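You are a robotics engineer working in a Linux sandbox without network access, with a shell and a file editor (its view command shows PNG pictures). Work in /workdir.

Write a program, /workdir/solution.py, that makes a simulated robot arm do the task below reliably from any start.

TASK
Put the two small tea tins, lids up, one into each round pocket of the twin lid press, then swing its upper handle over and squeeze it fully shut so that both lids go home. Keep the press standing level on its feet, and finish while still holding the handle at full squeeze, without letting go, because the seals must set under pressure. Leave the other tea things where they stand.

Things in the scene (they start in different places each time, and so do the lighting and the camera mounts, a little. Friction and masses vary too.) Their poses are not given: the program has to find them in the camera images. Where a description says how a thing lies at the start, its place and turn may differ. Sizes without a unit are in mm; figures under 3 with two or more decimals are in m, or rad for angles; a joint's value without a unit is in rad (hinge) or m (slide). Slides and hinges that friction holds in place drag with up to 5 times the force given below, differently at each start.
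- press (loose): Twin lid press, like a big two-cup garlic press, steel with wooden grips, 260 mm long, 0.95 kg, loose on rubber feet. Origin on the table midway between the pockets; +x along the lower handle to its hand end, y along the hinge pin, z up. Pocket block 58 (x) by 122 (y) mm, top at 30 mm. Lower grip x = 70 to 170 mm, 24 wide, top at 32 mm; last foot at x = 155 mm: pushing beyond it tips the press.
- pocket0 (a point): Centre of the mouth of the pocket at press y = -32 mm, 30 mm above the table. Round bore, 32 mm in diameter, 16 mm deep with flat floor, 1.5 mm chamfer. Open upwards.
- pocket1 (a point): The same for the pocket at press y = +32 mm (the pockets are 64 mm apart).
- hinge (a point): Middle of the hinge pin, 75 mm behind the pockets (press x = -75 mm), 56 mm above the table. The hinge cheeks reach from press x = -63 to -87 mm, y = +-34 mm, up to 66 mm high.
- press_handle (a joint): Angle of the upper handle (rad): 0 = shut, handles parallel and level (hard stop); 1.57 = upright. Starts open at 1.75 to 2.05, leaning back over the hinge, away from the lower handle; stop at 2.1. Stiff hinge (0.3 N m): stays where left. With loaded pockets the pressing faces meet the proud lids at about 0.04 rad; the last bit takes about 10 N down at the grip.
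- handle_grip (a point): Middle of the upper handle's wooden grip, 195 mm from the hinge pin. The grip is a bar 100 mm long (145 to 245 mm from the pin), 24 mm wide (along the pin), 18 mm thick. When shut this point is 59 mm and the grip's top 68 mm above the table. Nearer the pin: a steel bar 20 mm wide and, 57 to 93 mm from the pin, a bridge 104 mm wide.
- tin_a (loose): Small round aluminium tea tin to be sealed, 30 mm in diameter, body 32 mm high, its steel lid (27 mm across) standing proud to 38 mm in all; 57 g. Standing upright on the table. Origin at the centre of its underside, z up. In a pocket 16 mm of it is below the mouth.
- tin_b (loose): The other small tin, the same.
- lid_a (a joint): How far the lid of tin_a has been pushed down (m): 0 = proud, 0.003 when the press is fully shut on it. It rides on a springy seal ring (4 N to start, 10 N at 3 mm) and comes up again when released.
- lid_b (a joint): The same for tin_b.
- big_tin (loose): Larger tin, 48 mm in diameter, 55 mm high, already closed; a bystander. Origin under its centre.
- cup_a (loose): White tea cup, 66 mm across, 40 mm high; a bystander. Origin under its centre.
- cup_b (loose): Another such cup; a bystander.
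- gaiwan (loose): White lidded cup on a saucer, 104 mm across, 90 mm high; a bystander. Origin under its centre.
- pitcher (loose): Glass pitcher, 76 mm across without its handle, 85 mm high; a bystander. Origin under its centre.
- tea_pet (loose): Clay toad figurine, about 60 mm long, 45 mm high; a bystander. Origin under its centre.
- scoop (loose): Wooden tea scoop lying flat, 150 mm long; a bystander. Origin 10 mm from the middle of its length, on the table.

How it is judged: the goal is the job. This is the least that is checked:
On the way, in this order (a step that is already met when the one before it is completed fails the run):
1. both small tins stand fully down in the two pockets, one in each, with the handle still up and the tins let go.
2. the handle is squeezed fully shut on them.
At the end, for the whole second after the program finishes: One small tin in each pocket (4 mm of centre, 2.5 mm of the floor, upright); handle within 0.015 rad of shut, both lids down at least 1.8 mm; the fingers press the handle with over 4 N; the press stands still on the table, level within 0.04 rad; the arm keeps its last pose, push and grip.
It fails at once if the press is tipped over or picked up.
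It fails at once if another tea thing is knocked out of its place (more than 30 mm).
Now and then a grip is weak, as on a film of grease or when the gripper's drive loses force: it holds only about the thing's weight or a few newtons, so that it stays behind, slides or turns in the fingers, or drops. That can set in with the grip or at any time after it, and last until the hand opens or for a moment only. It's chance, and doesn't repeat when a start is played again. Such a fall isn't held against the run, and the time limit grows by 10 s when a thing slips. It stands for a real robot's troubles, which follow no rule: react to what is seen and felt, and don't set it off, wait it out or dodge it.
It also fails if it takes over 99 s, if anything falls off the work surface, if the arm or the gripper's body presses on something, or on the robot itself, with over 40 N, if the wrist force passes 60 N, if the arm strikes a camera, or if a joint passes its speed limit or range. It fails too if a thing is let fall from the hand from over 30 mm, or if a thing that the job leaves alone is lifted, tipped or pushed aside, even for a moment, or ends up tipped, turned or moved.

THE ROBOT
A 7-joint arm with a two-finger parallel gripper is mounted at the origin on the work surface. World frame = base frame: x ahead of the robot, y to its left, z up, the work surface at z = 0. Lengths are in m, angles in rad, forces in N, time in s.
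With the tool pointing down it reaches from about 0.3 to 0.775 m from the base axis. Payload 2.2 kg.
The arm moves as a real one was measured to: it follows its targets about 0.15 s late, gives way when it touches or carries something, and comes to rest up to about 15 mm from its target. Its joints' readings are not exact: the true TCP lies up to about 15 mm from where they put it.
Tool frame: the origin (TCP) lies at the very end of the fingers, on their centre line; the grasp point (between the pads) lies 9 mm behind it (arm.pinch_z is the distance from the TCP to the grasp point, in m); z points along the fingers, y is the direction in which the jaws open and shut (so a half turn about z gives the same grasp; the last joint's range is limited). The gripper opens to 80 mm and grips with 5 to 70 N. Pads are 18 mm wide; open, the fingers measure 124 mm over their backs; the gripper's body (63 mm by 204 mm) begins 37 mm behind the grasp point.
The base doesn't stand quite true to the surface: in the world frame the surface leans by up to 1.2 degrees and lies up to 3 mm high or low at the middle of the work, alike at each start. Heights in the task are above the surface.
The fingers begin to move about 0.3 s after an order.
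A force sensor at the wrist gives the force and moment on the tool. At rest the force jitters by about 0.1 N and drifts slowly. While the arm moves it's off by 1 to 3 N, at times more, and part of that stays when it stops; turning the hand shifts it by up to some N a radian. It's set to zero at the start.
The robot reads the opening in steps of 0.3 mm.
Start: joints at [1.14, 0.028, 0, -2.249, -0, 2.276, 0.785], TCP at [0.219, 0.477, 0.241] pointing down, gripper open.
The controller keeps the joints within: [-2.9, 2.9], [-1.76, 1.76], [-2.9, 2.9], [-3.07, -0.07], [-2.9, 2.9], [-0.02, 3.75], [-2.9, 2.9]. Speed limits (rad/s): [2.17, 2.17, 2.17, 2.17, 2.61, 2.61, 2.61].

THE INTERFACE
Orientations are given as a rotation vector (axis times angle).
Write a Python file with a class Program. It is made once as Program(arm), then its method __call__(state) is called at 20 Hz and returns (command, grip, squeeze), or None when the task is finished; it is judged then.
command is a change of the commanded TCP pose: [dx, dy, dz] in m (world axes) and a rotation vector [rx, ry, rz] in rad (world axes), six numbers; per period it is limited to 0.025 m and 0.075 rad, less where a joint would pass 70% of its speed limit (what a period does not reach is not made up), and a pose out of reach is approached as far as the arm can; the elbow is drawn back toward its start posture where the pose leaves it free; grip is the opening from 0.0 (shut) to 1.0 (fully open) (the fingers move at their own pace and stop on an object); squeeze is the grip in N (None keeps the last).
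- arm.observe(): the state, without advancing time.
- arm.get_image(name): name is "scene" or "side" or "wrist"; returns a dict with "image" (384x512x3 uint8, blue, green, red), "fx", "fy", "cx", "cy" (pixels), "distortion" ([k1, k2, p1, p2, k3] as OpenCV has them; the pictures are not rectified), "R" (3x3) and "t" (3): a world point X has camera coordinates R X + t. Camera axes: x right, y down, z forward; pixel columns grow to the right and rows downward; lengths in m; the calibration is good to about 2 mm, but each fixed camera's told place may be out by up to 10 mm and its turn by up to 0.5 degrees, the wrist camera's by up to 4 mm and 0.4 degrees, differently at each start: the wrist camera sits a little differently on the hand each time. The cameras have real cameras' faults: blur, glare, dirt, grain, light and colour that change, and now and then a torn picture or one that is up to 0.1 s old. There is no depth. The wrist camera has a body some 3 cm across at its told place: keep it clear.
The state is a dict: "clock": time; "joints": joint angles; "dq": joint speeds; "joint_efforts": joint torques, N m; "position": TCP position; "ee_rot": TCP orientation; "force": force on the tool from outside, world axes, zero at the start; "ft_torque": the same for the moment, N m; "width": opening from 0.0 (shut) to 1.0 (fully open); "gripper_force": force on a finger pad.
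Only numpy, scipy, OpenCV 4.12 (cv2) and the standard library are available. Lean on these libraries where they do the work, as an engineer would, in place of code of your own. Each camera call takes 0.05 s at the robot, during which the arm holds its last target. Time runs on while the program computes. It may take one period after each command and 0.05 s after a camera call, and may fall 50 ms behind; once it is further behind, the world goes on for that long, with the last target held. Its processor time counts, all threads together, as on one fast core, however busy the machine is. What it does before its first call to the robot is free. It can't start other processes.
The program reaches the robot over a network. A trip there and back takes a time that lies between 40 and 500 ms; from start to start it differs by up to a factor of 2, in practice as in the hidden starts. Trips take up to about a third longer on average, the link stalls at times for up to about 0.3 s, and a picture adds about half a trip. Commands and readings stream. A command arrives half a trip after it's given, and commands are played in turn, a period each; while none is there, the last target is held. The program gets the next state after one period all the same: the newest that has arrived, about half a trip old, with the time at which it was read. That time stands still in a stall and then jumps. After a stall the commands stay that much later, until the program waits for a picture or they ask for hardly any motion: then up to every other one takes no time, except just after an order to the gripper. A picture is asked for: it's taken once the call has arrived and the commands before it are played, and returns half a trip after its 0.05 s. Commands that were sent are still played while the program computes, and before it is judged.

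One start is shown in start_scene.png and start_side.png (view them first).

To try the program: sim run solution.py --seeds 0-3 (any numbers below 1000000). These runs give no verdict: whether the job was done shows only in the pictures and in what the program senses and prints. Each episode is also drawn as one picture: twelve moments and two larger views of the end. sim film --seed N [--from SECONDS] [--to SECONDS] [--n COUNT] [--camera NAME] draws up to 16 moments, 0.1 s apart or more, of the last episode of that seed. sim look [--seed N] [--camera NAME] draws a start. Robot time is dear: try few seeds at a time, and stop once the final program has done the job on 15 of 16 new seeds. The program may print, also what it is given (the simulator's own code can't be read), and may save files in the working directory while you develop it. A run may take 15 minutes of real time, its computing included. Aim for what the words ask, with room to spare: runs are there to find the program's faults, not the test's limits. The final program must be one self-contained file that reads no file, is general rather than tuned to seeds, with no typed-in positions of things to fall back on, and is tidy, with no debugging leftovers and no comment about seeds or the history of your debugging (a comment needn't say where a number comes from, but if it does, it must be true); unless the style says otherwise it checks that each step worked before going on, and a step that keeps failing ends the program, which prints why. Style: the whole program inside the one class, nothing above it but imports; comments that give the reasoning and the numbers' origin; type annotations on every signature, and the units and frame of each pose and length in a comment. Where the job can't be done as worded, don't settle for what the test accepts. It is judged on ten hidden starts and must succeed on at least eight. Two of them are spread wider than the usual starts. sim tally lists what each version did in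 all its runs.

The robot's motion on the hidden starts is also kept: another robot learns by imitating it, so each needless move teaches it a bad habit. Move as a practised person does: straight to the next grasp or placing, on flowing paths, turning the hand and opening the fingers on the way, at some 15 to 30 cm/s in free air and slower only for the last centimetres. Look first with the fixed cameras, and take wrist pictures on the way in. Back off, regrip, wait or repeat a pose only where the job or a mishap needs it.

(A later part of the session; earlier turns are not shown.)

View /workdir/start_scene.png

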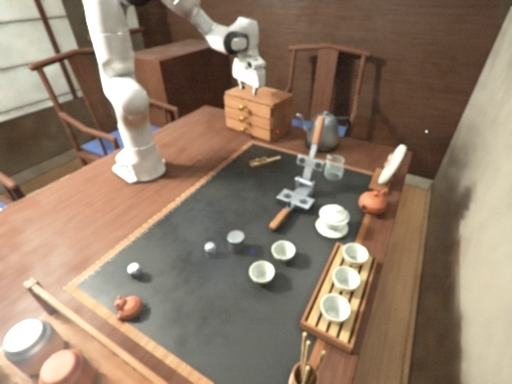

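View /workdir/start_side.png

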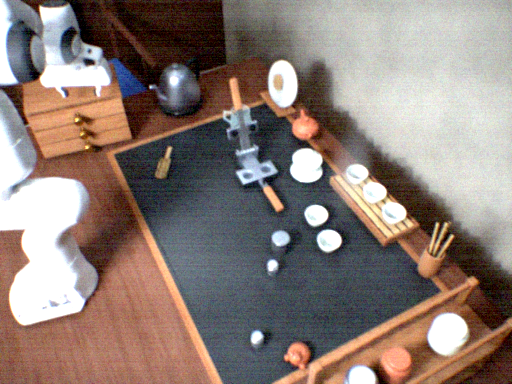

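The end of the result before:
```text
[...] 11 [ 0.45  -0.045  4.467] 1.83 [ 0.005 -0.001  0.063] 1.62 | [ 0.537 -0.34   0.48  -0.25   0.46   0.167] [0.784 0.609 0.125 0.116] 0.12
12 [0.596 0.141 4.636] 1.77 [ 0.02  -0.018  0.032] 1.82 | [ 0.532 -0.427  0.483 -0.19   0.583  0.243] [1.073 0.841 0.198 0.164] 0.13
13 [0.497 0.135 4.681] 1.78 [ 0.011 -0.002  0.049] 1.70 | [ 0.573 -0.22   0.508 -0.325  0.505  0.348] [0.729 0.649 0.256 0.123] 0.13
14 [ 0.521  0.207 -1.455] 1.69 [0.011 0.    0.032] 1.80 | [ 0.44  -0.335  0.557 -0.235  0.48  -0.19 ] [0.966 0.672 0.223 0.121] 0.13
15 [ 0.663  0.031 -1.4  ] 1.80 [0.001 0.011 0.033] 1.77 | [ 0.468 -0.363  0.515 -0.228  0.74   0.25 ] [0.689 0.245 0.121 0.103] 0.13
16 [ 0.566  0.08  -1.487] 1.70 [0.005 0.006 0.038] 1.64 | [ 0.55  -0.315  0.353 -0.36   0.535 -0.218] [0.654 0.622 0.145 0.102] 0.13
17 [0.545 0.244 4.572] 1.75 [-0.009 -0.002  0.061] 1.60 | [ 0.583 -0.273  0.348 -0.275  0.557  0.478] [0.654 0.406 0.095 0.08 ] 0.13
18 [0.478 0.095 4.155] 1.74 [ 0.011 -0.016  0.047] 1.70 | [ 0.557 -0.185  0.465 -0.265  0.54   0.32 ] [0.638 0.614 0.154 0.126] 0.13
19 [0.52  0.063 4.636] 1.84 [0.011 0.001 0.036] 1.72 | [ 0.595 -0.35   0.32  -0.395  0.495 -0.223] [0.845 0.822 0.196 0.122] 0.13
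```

```bash
cd /workdir; cat > dev/explore.py <<'E'
import pickle, os, sys, numpy as np, cv2
from scipy.spatial.transform import Rotation as Ro
from scipy.interpolate import BPoly
E
sed -n '2,/^if __name__/p' dev/coarse.py | sed '$d' >> dev/explore.py; cat >> dev/explore.py <<'E'
def rot(psi,al): return Ro.from_euler('z',psi)*Ro.from_euler('x',np.pi)*Ro.from_euler('y',al)
class Program:
    def __init__(self, arm):
        self.arm=arm; self.g=self.run(); self.log=[]; self.pics=[]; self.grip=1.; self.sq=30.
    def __call__(self,s):
        self.s=s
        r=next(self.g,None)
        self.log.append((s,self.q.copy()))
        if r is None:
            pickle.dump((self.log,self.pics,self.info),open('/workdir/data/ex_%d.pkl'%os.getpid(),'wb')); print(os.getpid())
        return r
    def step(self,q):
        d=np.r_[q[:3]-self.q[:3],(rot(*q[3:])*rot(*self.q[3:]).inv()).as_rotvec()]; self.q=np.array(q)
        return d,self.grip,self.sq
    def move(self,*pts,v=.25):
        b=BPoly(np.array([self.q,*pts])[:,None],[0,1]); L=np.linalg.norm(np.diff(b(np.linspace(0,1,30))[:,:3],axis=0),axis=1).sum()
        n=int((L/v+.5)*20)
        for u in np.arange(1,n+1)/n: yield self.step(b(u*u*(3-2*u)))
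    def wait(self,t):
        for _ in range(int(t*20)): yield self.step(self.q)
    def pic(self,n='wrist'):
        c=self.arm.get_image(n); c['name']=n; c['i']=len(self.log); c['state']=self.arm.observe(); self.pics.append(c); return c
    def run(self):
        self.q=np.r_[self.s['position'],1.14,0]
        c=self.pic('side'); c2=self.pic('scene'); chans(c); chans(c2)
        h,_=press(c); h[2]=(h[2]+np.pi)%(2*np.pi)-np.pi
        K=cv2.getStructuringElement(cv2.MORPH_ELLIPSE,(19,19))
        p,v=peaks(np.sqrt(tinmap(c)*(cv2.dilate(tinmap(c2),K)+0.03))*(np.arange(Y0,Y1,RES)<-.15),2,15)
        self.info=(h,p); psi=h[2]+np.pi; al=.35
        ex=np.array([np.cos(h[2]),np.sin(h[2])]); ey=np.array([-ex[1],ex[0]])
        t=p[0]
        yield from self.move([.25,.35,.42,psi,0],[*t,.42,psi,al],[*(t+.03*ex),.12,psi,al])
        self.pic(); yield from self.wait(1); self.pic()
        yield from self.move([*(t+.012*ex),.07,psi,al]); yield from self.wait(1); self.pic()
        for k in range(4):
            yield from self.move(self.q+[.002,.002,0.002,0,0]); yield from self.wait(.3)
        self.grip=30/80; yield from self.wait(1); self.pic(); self.grip=1.
        yield from self.move([*t,.2,psi,al],[*(h[:2]+.1*ex),.2,psi,al],[*(h[:2]+.06*ex+.032*ey),.13,psi,al]); yield from self.wait(.5); self.pic()
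        yield from self.move([*(h[:2]+.03*ex+.032*ey),.09,psi,al]); yield from self.wait(.5); self.pic(); self.pic('side'); self.pic('scene')
        yield from self.move([*(h[:2]+.06*ex),.40,psi,0],[*(h[:2]-.0*ex),.40,psi,0],[*(h[:2]-.13*ex),.36,psi,0]); yield from self.wait(.5); self.pic()
        yield from self.move([*(h[:2]-.15*ex),.32,psi,0]); yield from self.wait(.5); self.pic()
E
sim run dev/explore.py --seeds 4-6; ls pics
```

```text
seed 4: ran (22.82 s, 0.13 s of it while the program computed)
  peaks (forces smoothed over 0.04 s; joint_speed as a share of its limit): {'wrist_N': 2.37, 'joint_speed': 0.62}
  printed:
    4306
seed 5: ran (23.83 s, 0.14 s of it while the program computed)
  peaks (forces smoothed over 0.04 s; joint_speed as a share of its limit): {'wrist_N': 2.26, 'joint_speed': 0.64}
  printed:
    4307
seed 6: ran (22.58 s, 0.12 s of it while the program computed)
  peaks (forces smoothed over 0.04 s; joint_speed as a share of its limit): {'wrist_N': 2.02, 'joint_speed': 0.64}
  printed:
    4310
seed 4 drawn, picture: /workdir/pics/film_23_4.png
seed 5 drawn, picture: /workdir/pics/film_23_5.png
seed 6 drawn, picture: /workdir/pics/film_23_6.png
3 run
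film_23_4.png
film_23_5.png
film_23_6.png
look_1.png
look_2.png
look_3.png
look_4.png
top_scene.png
top_side.png
```

```bash
cd /workdir; cat > dev/show.py <<'E'
import pickle,sys,numpy as np,cv2
log,pics,info=pickle.load(open(sys.argv[1],'rb'))
ims=[p['image'] for p in pics[2:]]
while len(ims)%4: ims.append(ims[0]*0)
cv2.imwrite(sys.argv[2],np.vstack([np.hstack(ims[i:i+4]) for i in range(0,len(ims),4)]))
E
python3 dev/show.py data/ex_4306.pkl pics/a.png; python3 dev/show.py data/ex_4307.pkl pics/b.png; python3 - <<'E'
import pickle,numpy as np
from scipy.spatial.transform import Rotation as Ro
np.set_printoptions(precision=1,suppress=True,linewidth=200)
def rot(psi,al): return Ro.from_euler('z',psi)*Ro.from_euler('x',np.pi)*Ro.from_euler('y',al)
log,pics,info=pickle.load(open('/workdir/data/ex_4306.pkl','rb'))
for i,(s,q) in enumerate(log):
    if i%3==0: print(i,'%.2f'%s['clock'],q[:3]*1000,(s['position']-q[:3])*1000,np.degrees((Ro.from_rotvec(s['ee_rot'])*rot(*q[3:]).inv()).as_rotvec()),s['force'],'%.1f'%(s['width']*80))
E
```

View /workdir/pics/a.png

View /workdir/pics/b.png

View /workdir/pics/film_23_6.png

```text
0 0.00 [219.2 476.8 239.9] [-0.   0.1 -0.2] [-0.1  0.1 -0. ] [0. 0. 0.] 80.1
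3 0.55 [219.8 474.8 242.7] [-0.5  2.2 -3. ] [-0.1  0.1 -0.1] [ 0. -0. -0.] 80.1
6 0.70 [221.  470.1 248.6] [-1.8  6.9 -9. ] [-0.2  0.1 -0.2] [-0.   0.  -0.1] 80.1
9 0.85 [223.2 462.4 257.2] [ -3.8  14.6 -17.2] [-0.2  0.1 -0.3] [-0.1  0.4 -0.5] 80.1
12 1.00 [226.6 451.1 268. ] [ -4.7  25.5 -22.7] [ 0.2 -0.1 -0.8] [-0.   0.4 -0.9] 80.1
15 1.15 [231.7 435.5 280.3] [ -5.4  35.5 -25.3] [ 0.2 -0.1 -1.2] [-0.   0.7  0.3] 80.1
18 1.30 [238.7 415.1 293.5] [ -7.8  44.5 -27.2] [-0.1  0.1 -1.4] [ 0.   0.9 -0.1] 80.1
21 1.45 [247.8 389.3 307.2] [-11.   53.9 -27.8] [-0.4  0.3 -1.5] [ 0.8  0.6 -0.6] 80.1
24 1.60 [259.3 358.1 320.5] [-14.2  63.8 -27.2] [-0.8  0.6 -1.6] [-0.3  0.2 -0. ] 80.1
27 1.75 [273.3 321.3 332.9] [-17.1  73.5 -25.5] [-1.2  0.8 -1.7] [ 0.6 -0.2 -0.4] 80.1
30 1.90 [289.5 279.2 343.7] [-19.8  82.4 -22.6] [-1.7  1.  -1.7] [0.6 0.9 0.4] 80.1
33 2.05 [307.7 232.3 352.6] [-22.4  89.9 -18.6] [-2.1  1.1 -1.8] [-0.1  1.2  0.7] 80.1
36 2.20 [327.8 181.6 358.9] [-24.7  95.5 -13.6] [-2.4  1.3 -1.9] [0.  0.5 0.6] 80.1
39 2.35 [349.1 128.  362.3] [-27.1  99.   -8. ] [-2.5  1.4 -1.9] [ 1.   0.5 -0.4] 80.1
42 2.50 [371.2  72.6 362.4] [-29.5 100.2  -1.9] [-2.5  1.3 -2. ] [ 0.3 -0.8 -0.2] 80.1
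45 2.65 [393.5  16.9 359.2] [-32.1  99.6   4.6] [-2.3  1.1 -2. ] [ 0.3 -0.2  1.9] 80.1
48 2.80 [415.4 -37.9 352.4] [-38.3  96.9   8.5] [-2.1  1.3 -1.9] [-0.7 -0.3 -0.6] 80.1
51 2.95 [436.3 -90.5 342.1] [-45.1  93.7  16.4] [-1.7  1.3 -1.6] [-0.4  2.1  0.5] 80.1
54 3.10 [ 455.6 -139.5  328.5] [-47.   87.6  24.6] [-1.8  0.7 -1.4] [-0.8 -0.1  0.1] 80.1
57 3.25 [ 473.  -184.2  311.9] [-46.1  82.6  30.2] [-1.5  0.3 -1.2] [ 0.7  0.7 -0.5] 80.1
60 3.40 [ 488.2 -223.6  292.7] [-44.6  75.5  35.2] [-0.8  0.2 -1.1] [1.3 0.4 0.5] 80.1
63 3.55 [ 500.8 -257.2  271.4] [-43.2  67.5  40.5] [ 0.3 -0.2 -1.3] [ 0.  -0.6  0.1] 80.1
66 3.70 [ 510.8 -284.9  248.8] [-35.7  59.1  48.3] [ 0.2 -1.8 -1.7] [-0.3 -0.3 -0.1] 80.1
69 3.85 [ 518.3 -306.7  225.5] [-25.8  48.9  56.2] [-1.3 -2.1 -1.6] [-0.4 -0.3  1.7] 80.1
72 3.97 [ 523.6 -323.   202.5] [-20.3  44.   57.7] [-2.3 -1.1 -1.4] [ 0.3 -1.1 -0.3] 80.1
75 3.97 [ 526.8 -334.6  180.6] [-23.5  55.6  79.6] [-2.6 -1.  -1.4] [ 0.3 -1.1 -0.3] 80.1
78 4.30 [ 528.6 -342.2  160.8] [-13.1  24.9  47.5] [-2.4  1.2 -1. ] [ 0.  -0.9 -1.9] 80.1
81 4.45 [ 529.2 -346.7  144. ] [-9.4 28.  62.6] [-2.   0.8 -0.8] [0.4 0.6 1.4] 80.1
84 4.60 [ 529.2 -349.1  131.1] [-11.2  21.3  56.4] [-0.8  1.  -0.6] [-0.1 -0.1 -0.4] 80.1
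87 4.75 [ 529.1 -350.1  122.9] [-11.1  12.6  40.1] [-0.   1.5 -0.5] [ 0.6 -1.2 -0. ] 80.1
90 4.90 [ 529.  -350.4  120. ] [-7.7  8.3 23.6] [ 0.2  1.6 -0.4] [ 0.6  0.  -0.5] 80.1
93 5.40 [ 529.  -350.4  120. ] [-3.2  3.8 -1.1] [ 1.   0.4 -0.5] [-0.   0.1 -0.4] 80.1
96 5.55 [ 529.  -350.4  120. ] [-2.3  3.1 -1. ] [ 1.   0.3 -0.3] [ 0. -0. -0.] 80.1
99 5.70 [ 529.  -350.4  120. ] [-1.4  3.  -2.9] [0.8 0.2 0.3] [ 0.3 -0.   0.2] 80.1
102 5.85 [ 529.  -350.4  120. ] [-1.2  1.9 -4.7] [0.8 0.  0.8] [-0.1 -0.1 -0.3] 80.1
105 6.00 [ 529.  -350.4  120. ] [-1.1  1.4 -4.7] [ 0.9 -0.1  1. ] [ 0.  -0.2 -0.2] 80.1
108 6.15 [ 529.  -350.4  120. ] [-0.6  1.4 -3.9] [ 0.9 -0.1  1.1] [ 0.2  0.  -0.3] 80.1
111 6.30 [ 529.1 -350.2  119.3] [-0.4  1.1 -3. ] [ 0.9 -0.1  1.1] [ 0. -0. -0.] 80.1
114 6.60 [ 530.3 -347.1  110.1] [-1.5 -2.3  6.2] [ 1.  -0.2  1.1] [-0. -0.  0.] 80.1
117 6.75 [ 532.3 -342.    95. ] [-2.7 -6.4 20.8] [ 1.1 -0.2  1.2] [-0.1 -0.3  0.3] 80.1
120 6.90 [ 534.3 -337.    79.9] [-3.6 -6.8 29.7] [ 1.2 -0.3  1.2] [0.5 0.2 0.9] 80.1
123 7.05 [ 535.5 -333.9   70.7] [-4.  -3.4 22.6] [ 1.2 -0.2  1.2] [0.1 0.1 0.2] 80.1
126 7.20 [ 535.6 -333.7   70. ] [-2.2  1.4  6.5] [ 1.1 -0.1  1.2] [-0.1 -0.  -0.8] 80.1
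129 7.35 [ 535.6 -333.7   70. ] [-1.   3.3 -1.9] [ 1.  -0.1  1.2] [ 0.3  0.2 -0.9] 80.1
132 7.50 [ 535.6 -333.7   70. ] [-1.   2.3 -2.2] [ 0.9 -0.2  1.1] [-0.1 -0.1  0.1] 80.1
135 7.65 [ 535.6 -333.7   70. ] [-1.1  1.8 -2.3] [ 1.  -0.2  1.1] [-0.   0.1 -0.1] 80.1
138 7.80 [ 535.6 -333.7   70. ] [-0.8  1.9 -2.4] [ 1.  -0.2  1.1] [ 0.2  0.1 -0.3] 80.1
141 7.95 [ 535.6 -333.7   70. ] [-0.6  1.9 -2.4] [ 1.  -0.2  1.1] [ 0.1  0.3 -0.3] 80.1
144 8.10 [ 535.6 -333.7   70. ] [-0.5  1.8 -2.3] [ 1.  -0.2  1.1] [ 0.1  0.  -0.2] 80.1
147 8.41 [ 536.  -333.2   70.4] [-0.8  1.1 -2.5] [ 1.1 -0.2  1.1] [-0.   0.2 -0.2] 80.1
150 8.56 [ 536.9 -332.4   71.3] [-1.6  0.3 -3.3] [ 1.1 -0.2  1.1] [-0.1  0.  -0.3] 80.1
153 8.71 [ 537.5 -331.7   71.9] [-1.5  0.4 -3.8] [ 1.  -0.2  1.1] [ 0.1  0.  -0.1] 80.1
156 8.86 [ 537.6 -331.7   72. ] [-0.6  1.3 -3.6] [ 1.  -0.2  1.1] [-0.1 -0.2 -0.1] 80.1
159 9.01 [ 537.6 -331.7   72. ] [-0.1  1.7 -3.3] [ 1.  -0.2  1.1] [ 0.  -0.2 -0.2] 80.1
162 9.16 [ 537.8 -331.5   72.2] [-0.3  1.3 -3.3] [ 1.  -0.2  1.1] [-0.  -0.1 -0. ] 80.1
165 9.31 [ 538.6 -330.7   73. ] [-1.1  0.4 -3.9] [ 1.1 -0.2  1.1] [-0.  -0.1 -0. ] 80.1
168 9.46 [ 539.4 -329.9   73.8] [-1.5 -0.  -4.4] [ 1.1 -0.2  1.1] [-0.1 -0.2  0.1] 80.1
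171 9.61 [ 539.6 -329.7   74. ] [-0.7  0.8 -4.3] [ 1.1 -0.2  1.1] [ 0.2 -0.3 -0.2] 80.1
174 9.76 [ 539.6 -329.7   74. ] [ 0.1  1.6 -3.9] [ 1.1 -0.2  1.1] [ 0.  -0.1 -0.1] 80.1
177 9.91 [ 539.6 -329.6   74.1] [ 0.1  1.5 -3.6] [ 1.1 -0.2  1.1] [-0.  -0.2 -0.1] 80.1
180 10.06 [ 540.3 -329.    74.7] [-0.7  0.6 -4. ] [ 1.1 -0.2  1.1] [-0.  -0.1 -0.2] 80.1
183 10.21 [ 541.2 -328.1   75.6] [-1.4 -0.1 -4.7] [ 1.1 -0.2  1.1] [ 0.2  0.1 -0.1] 80.1
186 10.36 [ 541.6 -327.7   76. ] [-1.   0.3 -4.8] [ 1.1 -0.2  1.1] [ 0.  -0.  -0.5] 80.1
189 10.51 [ 541.6 -327.7   76. ] [-0.1  1.3 -4.1] [ 1.1 -0.2  1.1] [-0.2 -0.1 -0.3] 80.1
192 10.66 [ 541.6 -327.7   76. ] [ 0.3  1.6 -3.5] [ 1.1 -0.2  1.1] [ 0.  -0.  -0.1] 80.1
195 10.81 [ 542.  -327.2   76.4] [-0.3  0.9 -3.8] [ 1.1 -0.2  1.1] [-0.1 -0.2 -0.3] 80.1
198 10.96 [ 542.9 -326.4   77.3] [-1.1  0.  -4.4] [ 1.1 -0.2  1.1] [ 0.  -0.  -0.1] 80.1
201 11.11 [ 543.5 -325.7   77.9] [-1.2 -0.  -4.8] [ 1.1 -0.2  1.1] [-0.1 -0.1 -0.1] 80.1
204 11.26 [ 543.6 -325.7   78. ] [-0.3  1.  -4.3] [ 1.1 -0.2  1.1] [-0.1  0.1 -0. ] 80.1
207 11.41 [ 543.6 -325.7   78. ] [ 0.3  1.6 -3.6] [ 1.1 -0.2  1.1] [-0.   0.2 -0.1] 80.1
210 11.56 [ 543.6 -325.7   78. ] [ 0.2  1.5 -3.4] [ 1.1 -0.2  1.1] [-0.1  0.  -0.1] 80.1
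213 11.71 [ 543.6 -325.7   78. ] [ 0.1  1.3 -3.3] [ 1.1 -0.2  1.1] [ 0.1  0.1 -0.2] 80.1
216 11.86 [ 543.6 -325.7   78. ] [ 0.2  1.3 -3.1] [ 1.1 -0.2  1.1] [ 0.1  0.  -0.1] 80.1
219 12.01 [ 543.6 -325.7   78. ] [ 0.2  1.4 -3. ] [ 1.1 -0.1  1.1] [ 0.1 -0.  -0.1] 71.6
222 12.16 [ 543.6 -325.7   78. ] [ 0.2  1.3 -2.9] [ 1.1 -0.1  1.1] [ 0.1  0.  -0.1] 56.9
225 12.31 [ 543.6 -325.7   78. ] [ 0.2  1.3 -2.7] [ 1.1 -0.1  1.1] [ 0.1 -0.  -0.2] 42.0
228 12.46 [ 543.6 -325.7   78. ] [ 0.2  1.3 -2.6] [ 1.1 -0.1  1.1] [ 0.2  0.  -0.1] 30.8
231 12.77 [ 543.5 -325.4   82.1] [ 0.3  1.  -6.5] [ 1.1 -0.1  1.1] [ 0.1  0.1 -0.1] 29.9
234 12.92 [ 543.1 -323.1   93.1] [  0.7  -1.3 -17.4] [ 1.1 -0.1  1.1] [-0.  -0.  -0.2] 29.9
237 13.07 [ 542.6 -315.3  108.7] [  2.6  -9.4 -29.8] [ 1.  -0.3  1.1] [-0.1  0.1 -0.7] 31.2
240 13.22 [ 541.9 -298.2  126.5] [  7.9 -26.7 -35.9] [ 0.5 -1.   0.8] [ 0.2 -0.1 -1.1] 43.9
243 13.37 [ 541.4 -269.3  143.8] [ 12.  -48.1 -37. ] [ 0.2 -1.5  0.7] [-0.4  0.  -0.3] 58.8
246 13.52 [ 541.2 -228.4  158.8] [ 12.8 -69.8 -33.9] [ 0.4 -1.5  0.9] [ 0.2 -1.2  0.4] 73.8
249 13.67 [ 541.6 -177.5  169.8] [ 12.1 -87.9 -27.5] [ 0.6 -0.9  1.4] [-0.8 -0.2  0.7] 79.8
252 13.82 [ 543.1 -120.7  176. ] [  9.8 -96.4 -18.4] [1.2 0.2 2.1] [ 0.6 -1.4 -0.4] 80.1
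255 13.97 [545.8 -63.4 177.2] [  6.4 -96.8  -8.1] [1.6 0.8 2.6] [-0.4  0.1  1. ] 80.1
258 14.12 [549.9 -10.8 173.8] [  1.9 -89.    0.6] [1.5 1.  2.7] [ 1.3  1.1 -0.3] 80.1
261 14.27 [555.2  32.7 166.8] [ -3.6 -74.2   7.9] [1.1 1.  2.7] [-0.  -0.2  0. ] 80.1
264 14.42 [561.3  64.7 157.5] [ -8.9 -56.   13.8] [0.6 0.9 2.6] [0.9 0.2 0.4] 80.1
267 14.57 [567.6  85.  147.6] [-14.1 -37.5  19.8] [0.3 0.7 2.3] [-0.4  0.5  0.9] 80.1
270 14.72 [573.2  95.7 138.6] [-17.4 -21.1  20.2] [0.2 0.5 1.9] [-0.1  1.2 -0.6] 80.1
273 14.87 [577.2  99.9 132.3] [-17.5  -8.4  15.7] [0.5 0.4 1.5] [ 0.5  0.5 -0.6] 80.1
276 15.02 [578.7 100.9 130. ] [-12.6  -1.6   9.2] [0.7 0.4 1.3] [ 0.2  0.2 -0.5] 80.1
279 15.17 [578.7 100.9 130. ] [-7.7  0.4  2.7] [0.8 0.4 1.2] [ 0.2 -0.1 -0.6] 80.1
282 15.32 [578.7 100.9 130. ] [-5.3  0.7  0.2] [0.9 0.5 1.2] [ 0.4 -0.  -0.4] 80.1
285 15.47 [578.7 100.9 130. ] [-4.6  0.7  0.4] [0.8 0.4 1.2] [-0.1  0.1  0.2] 80.1
288 15.78 [579.3 102.5 127.8] [-5.  -1.   2.2] [0.6 0.4 1.2] [ 0.1 -0.1  0. ] 80.1
291 15.93 [581.9 109.1 118.3] [-7.6 -7.6 11.6] [0.6 0.4 1.2] [ 0.  -0.2  0.1] 80.1
294 16.07 [585.4 117.9 105.7] [-11.6 -14.4  22.7] [0.6 0.5 1.4] [-0.5 -0.9  0.4] 80.1
297 16.23 [588.4 125.5  94.7] [-14.2 -14.6  25.4] [0.5 0.6 1.4] [-0.4 -0.   0.3] 80.1
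300 16.38 [589.7 128.8  90. ] [-12.8  -8.   16.5] [0.6 0.6 1.4] [-0.3  0.2 -0.3] 80.1
303 16.52 [589.7 128.8  90. ] [-8.9 -0.6  4.4] [0.8 0.6 1.3] [ 0.3 -0.1 -0.5] 80.1
306 16.68 [589.7 128.8  90. ] [-5.8  1.7 -0.6] [0.9 0.6 1.2] [ 0.2 -0.2 -0.6] 80.1
309 16.82 [589.7 128.8  90. ] [-4.   0.9  0.1] [0.9 0.4 1.1] [-0.  -0.1  0.2] 80.1
312 17.43 [589.  128.5  95.8] [-3.1  1.2 -5.5] [1.2 0.3 1.1] [-0.1 -0.1 -0.1] 80.1
315 17.57 [585.4 127.3 123.5] [  0.5   2.4 -33.2] [ 2.9 -0.4  1.1] [-0.1 -0.  -0.2] 80.1
318 17.73 [580.1 126.2 167.1] [  9.3   3.4 -72.1] [ 5.  -1.8  0.9] [ 0.5  0.2 -1.7] 80.1
321 17.88 [574.6 126.6 217.9] [ 19.7   4.1 -97.2] [ 6.5 -3.5  0.9] [-0.4 -0.2 -2.5] 80.1
324 18.02 [570.4 130.1 268.1] [ 22.3   2.9 -96.7] [ 7.1 -3.9  1.1] [0.4 0.1 0.6] 80.1
327 18.18 [568.4 137.6 311.4] [ 15.5  -3.2 -82.1] [ 6.9 -3.8  1.2] [ 0.9 -1.1  0.6] 80.1
330 18.32 [569.4 149.8 344.2] [  5.2 -12.3 -64.1] [ 6.  -3.5  1.2] [-0.5 -0.8 -0.5] 80.1
333 18.48 [573.4 166.8 365.4] [ -3.9 -21.3 -43.5] [ 4.9 -3.1  1.2] [-0.8  0.2  1.3] 80.1
336 18.62 [580.  187.7 376. ] [-11.5 -29.8 -23.9] [ 3.8 -2.6  1.3] [-0.1  0.4  0.7] 80.1
339 18.77 [588.5 211.3 378.3] [-18.9 -37.2  -6.2] [ 2.9 -2.3  1.3] [-0.2 -0.5  0.2] 80.1
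342 18.93 [597.7 235.5 375.2] [-22.4 -40.7   4.9] [ 2.3 -2.   1.3] [-0.   0.2  0.8] 80.1
345 19.07 [606.4 258.  369.7] [-22.2 -39.7   9. ] [ 1.9 -1.7  1.3] [ 0.2 -0.   0.3] 80.1
348 19.23 [613.6 276.1 364.3] [-19.6 -33.6   9. ] [ 1.8 -1.4  1.4] [-0.5  0.1  0.1] 80.1
351 19.38 [617.9 287.1 360.7] [-15.1 -22.5   6.2] [ 1.7 -1.1  1.4] [-0.2  0.5  0.3] 80.1
354 19.52 [618.8 289.4 360. ] [-8.5 -7.8  1.2] [ 1.7 -0.9  1.4] [-0.2  0.3 -0.2] 80.1
357 19.68 [618.8 289.4 360. ] [-3.   1.5 -2.4] [ 1.6 -0.7  1.3] [0.5 0.3 0.2] 80.1
360 19.82 [618.8 289.4 360. ] [-0.2  2.6 -2.8] [ 1.5 -0.6  1.2] [0.  0.2 0.1] 80.1
363 19.98 [618.8 289.4 360. ] [ 0.6  1.4 -1.4] [ 1.2 -0.7  1.1] [ 0.  -0.1  0.2] 80.1
366 20.28 [619.8 291.9 354.6] [-0.3 -1.3  3.7] [ 0.9 -0.8  1.1] [0.  0.  0.1] 80.1
369 20.43 [622.1 297.6 342.3] [-2.5 -7.  15.8] [ 0.8 -0.8  1.1] [ 0.1 -0.1  0.2] 80.1
372 20.58 [624.5 303.8 329. ] [ -5.5 -11.6  24.2] [ 0.6 -0.5  1.2] [ 0.  -1.   0.7] 80.1
375 20.73 [626.1 307.7 320.7] [ -8.7 -11.   19. ] [0.1 0.5 1.4] [-0.5 -0.3  0.3] 80.1
378 20.88 [626.2 308.  320. ] [-7.6 -5.5  5. ] [-0.1  0.9  1.4] [-0.2  0.2 -0.3] 80.1
381 21.03 [626.2 308.  320. ] [-5.3 -2.1 -2.8] [-0.2  0.9  1.4] [-0.4  0.4 -0.6] 80.1
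384 21.18 [626.2 308.  320. ] [-3.7 -2.1 -1.8] [-0.3  0.7  1.3] [-0.1  0.1  0.1] 80.1
387 21.33 [626.2 308.  320. ] [-2.9 -2.3 -0.7] [-0.3  0.5  1.3] [-0.1 -0.   0.1] 80.1
```

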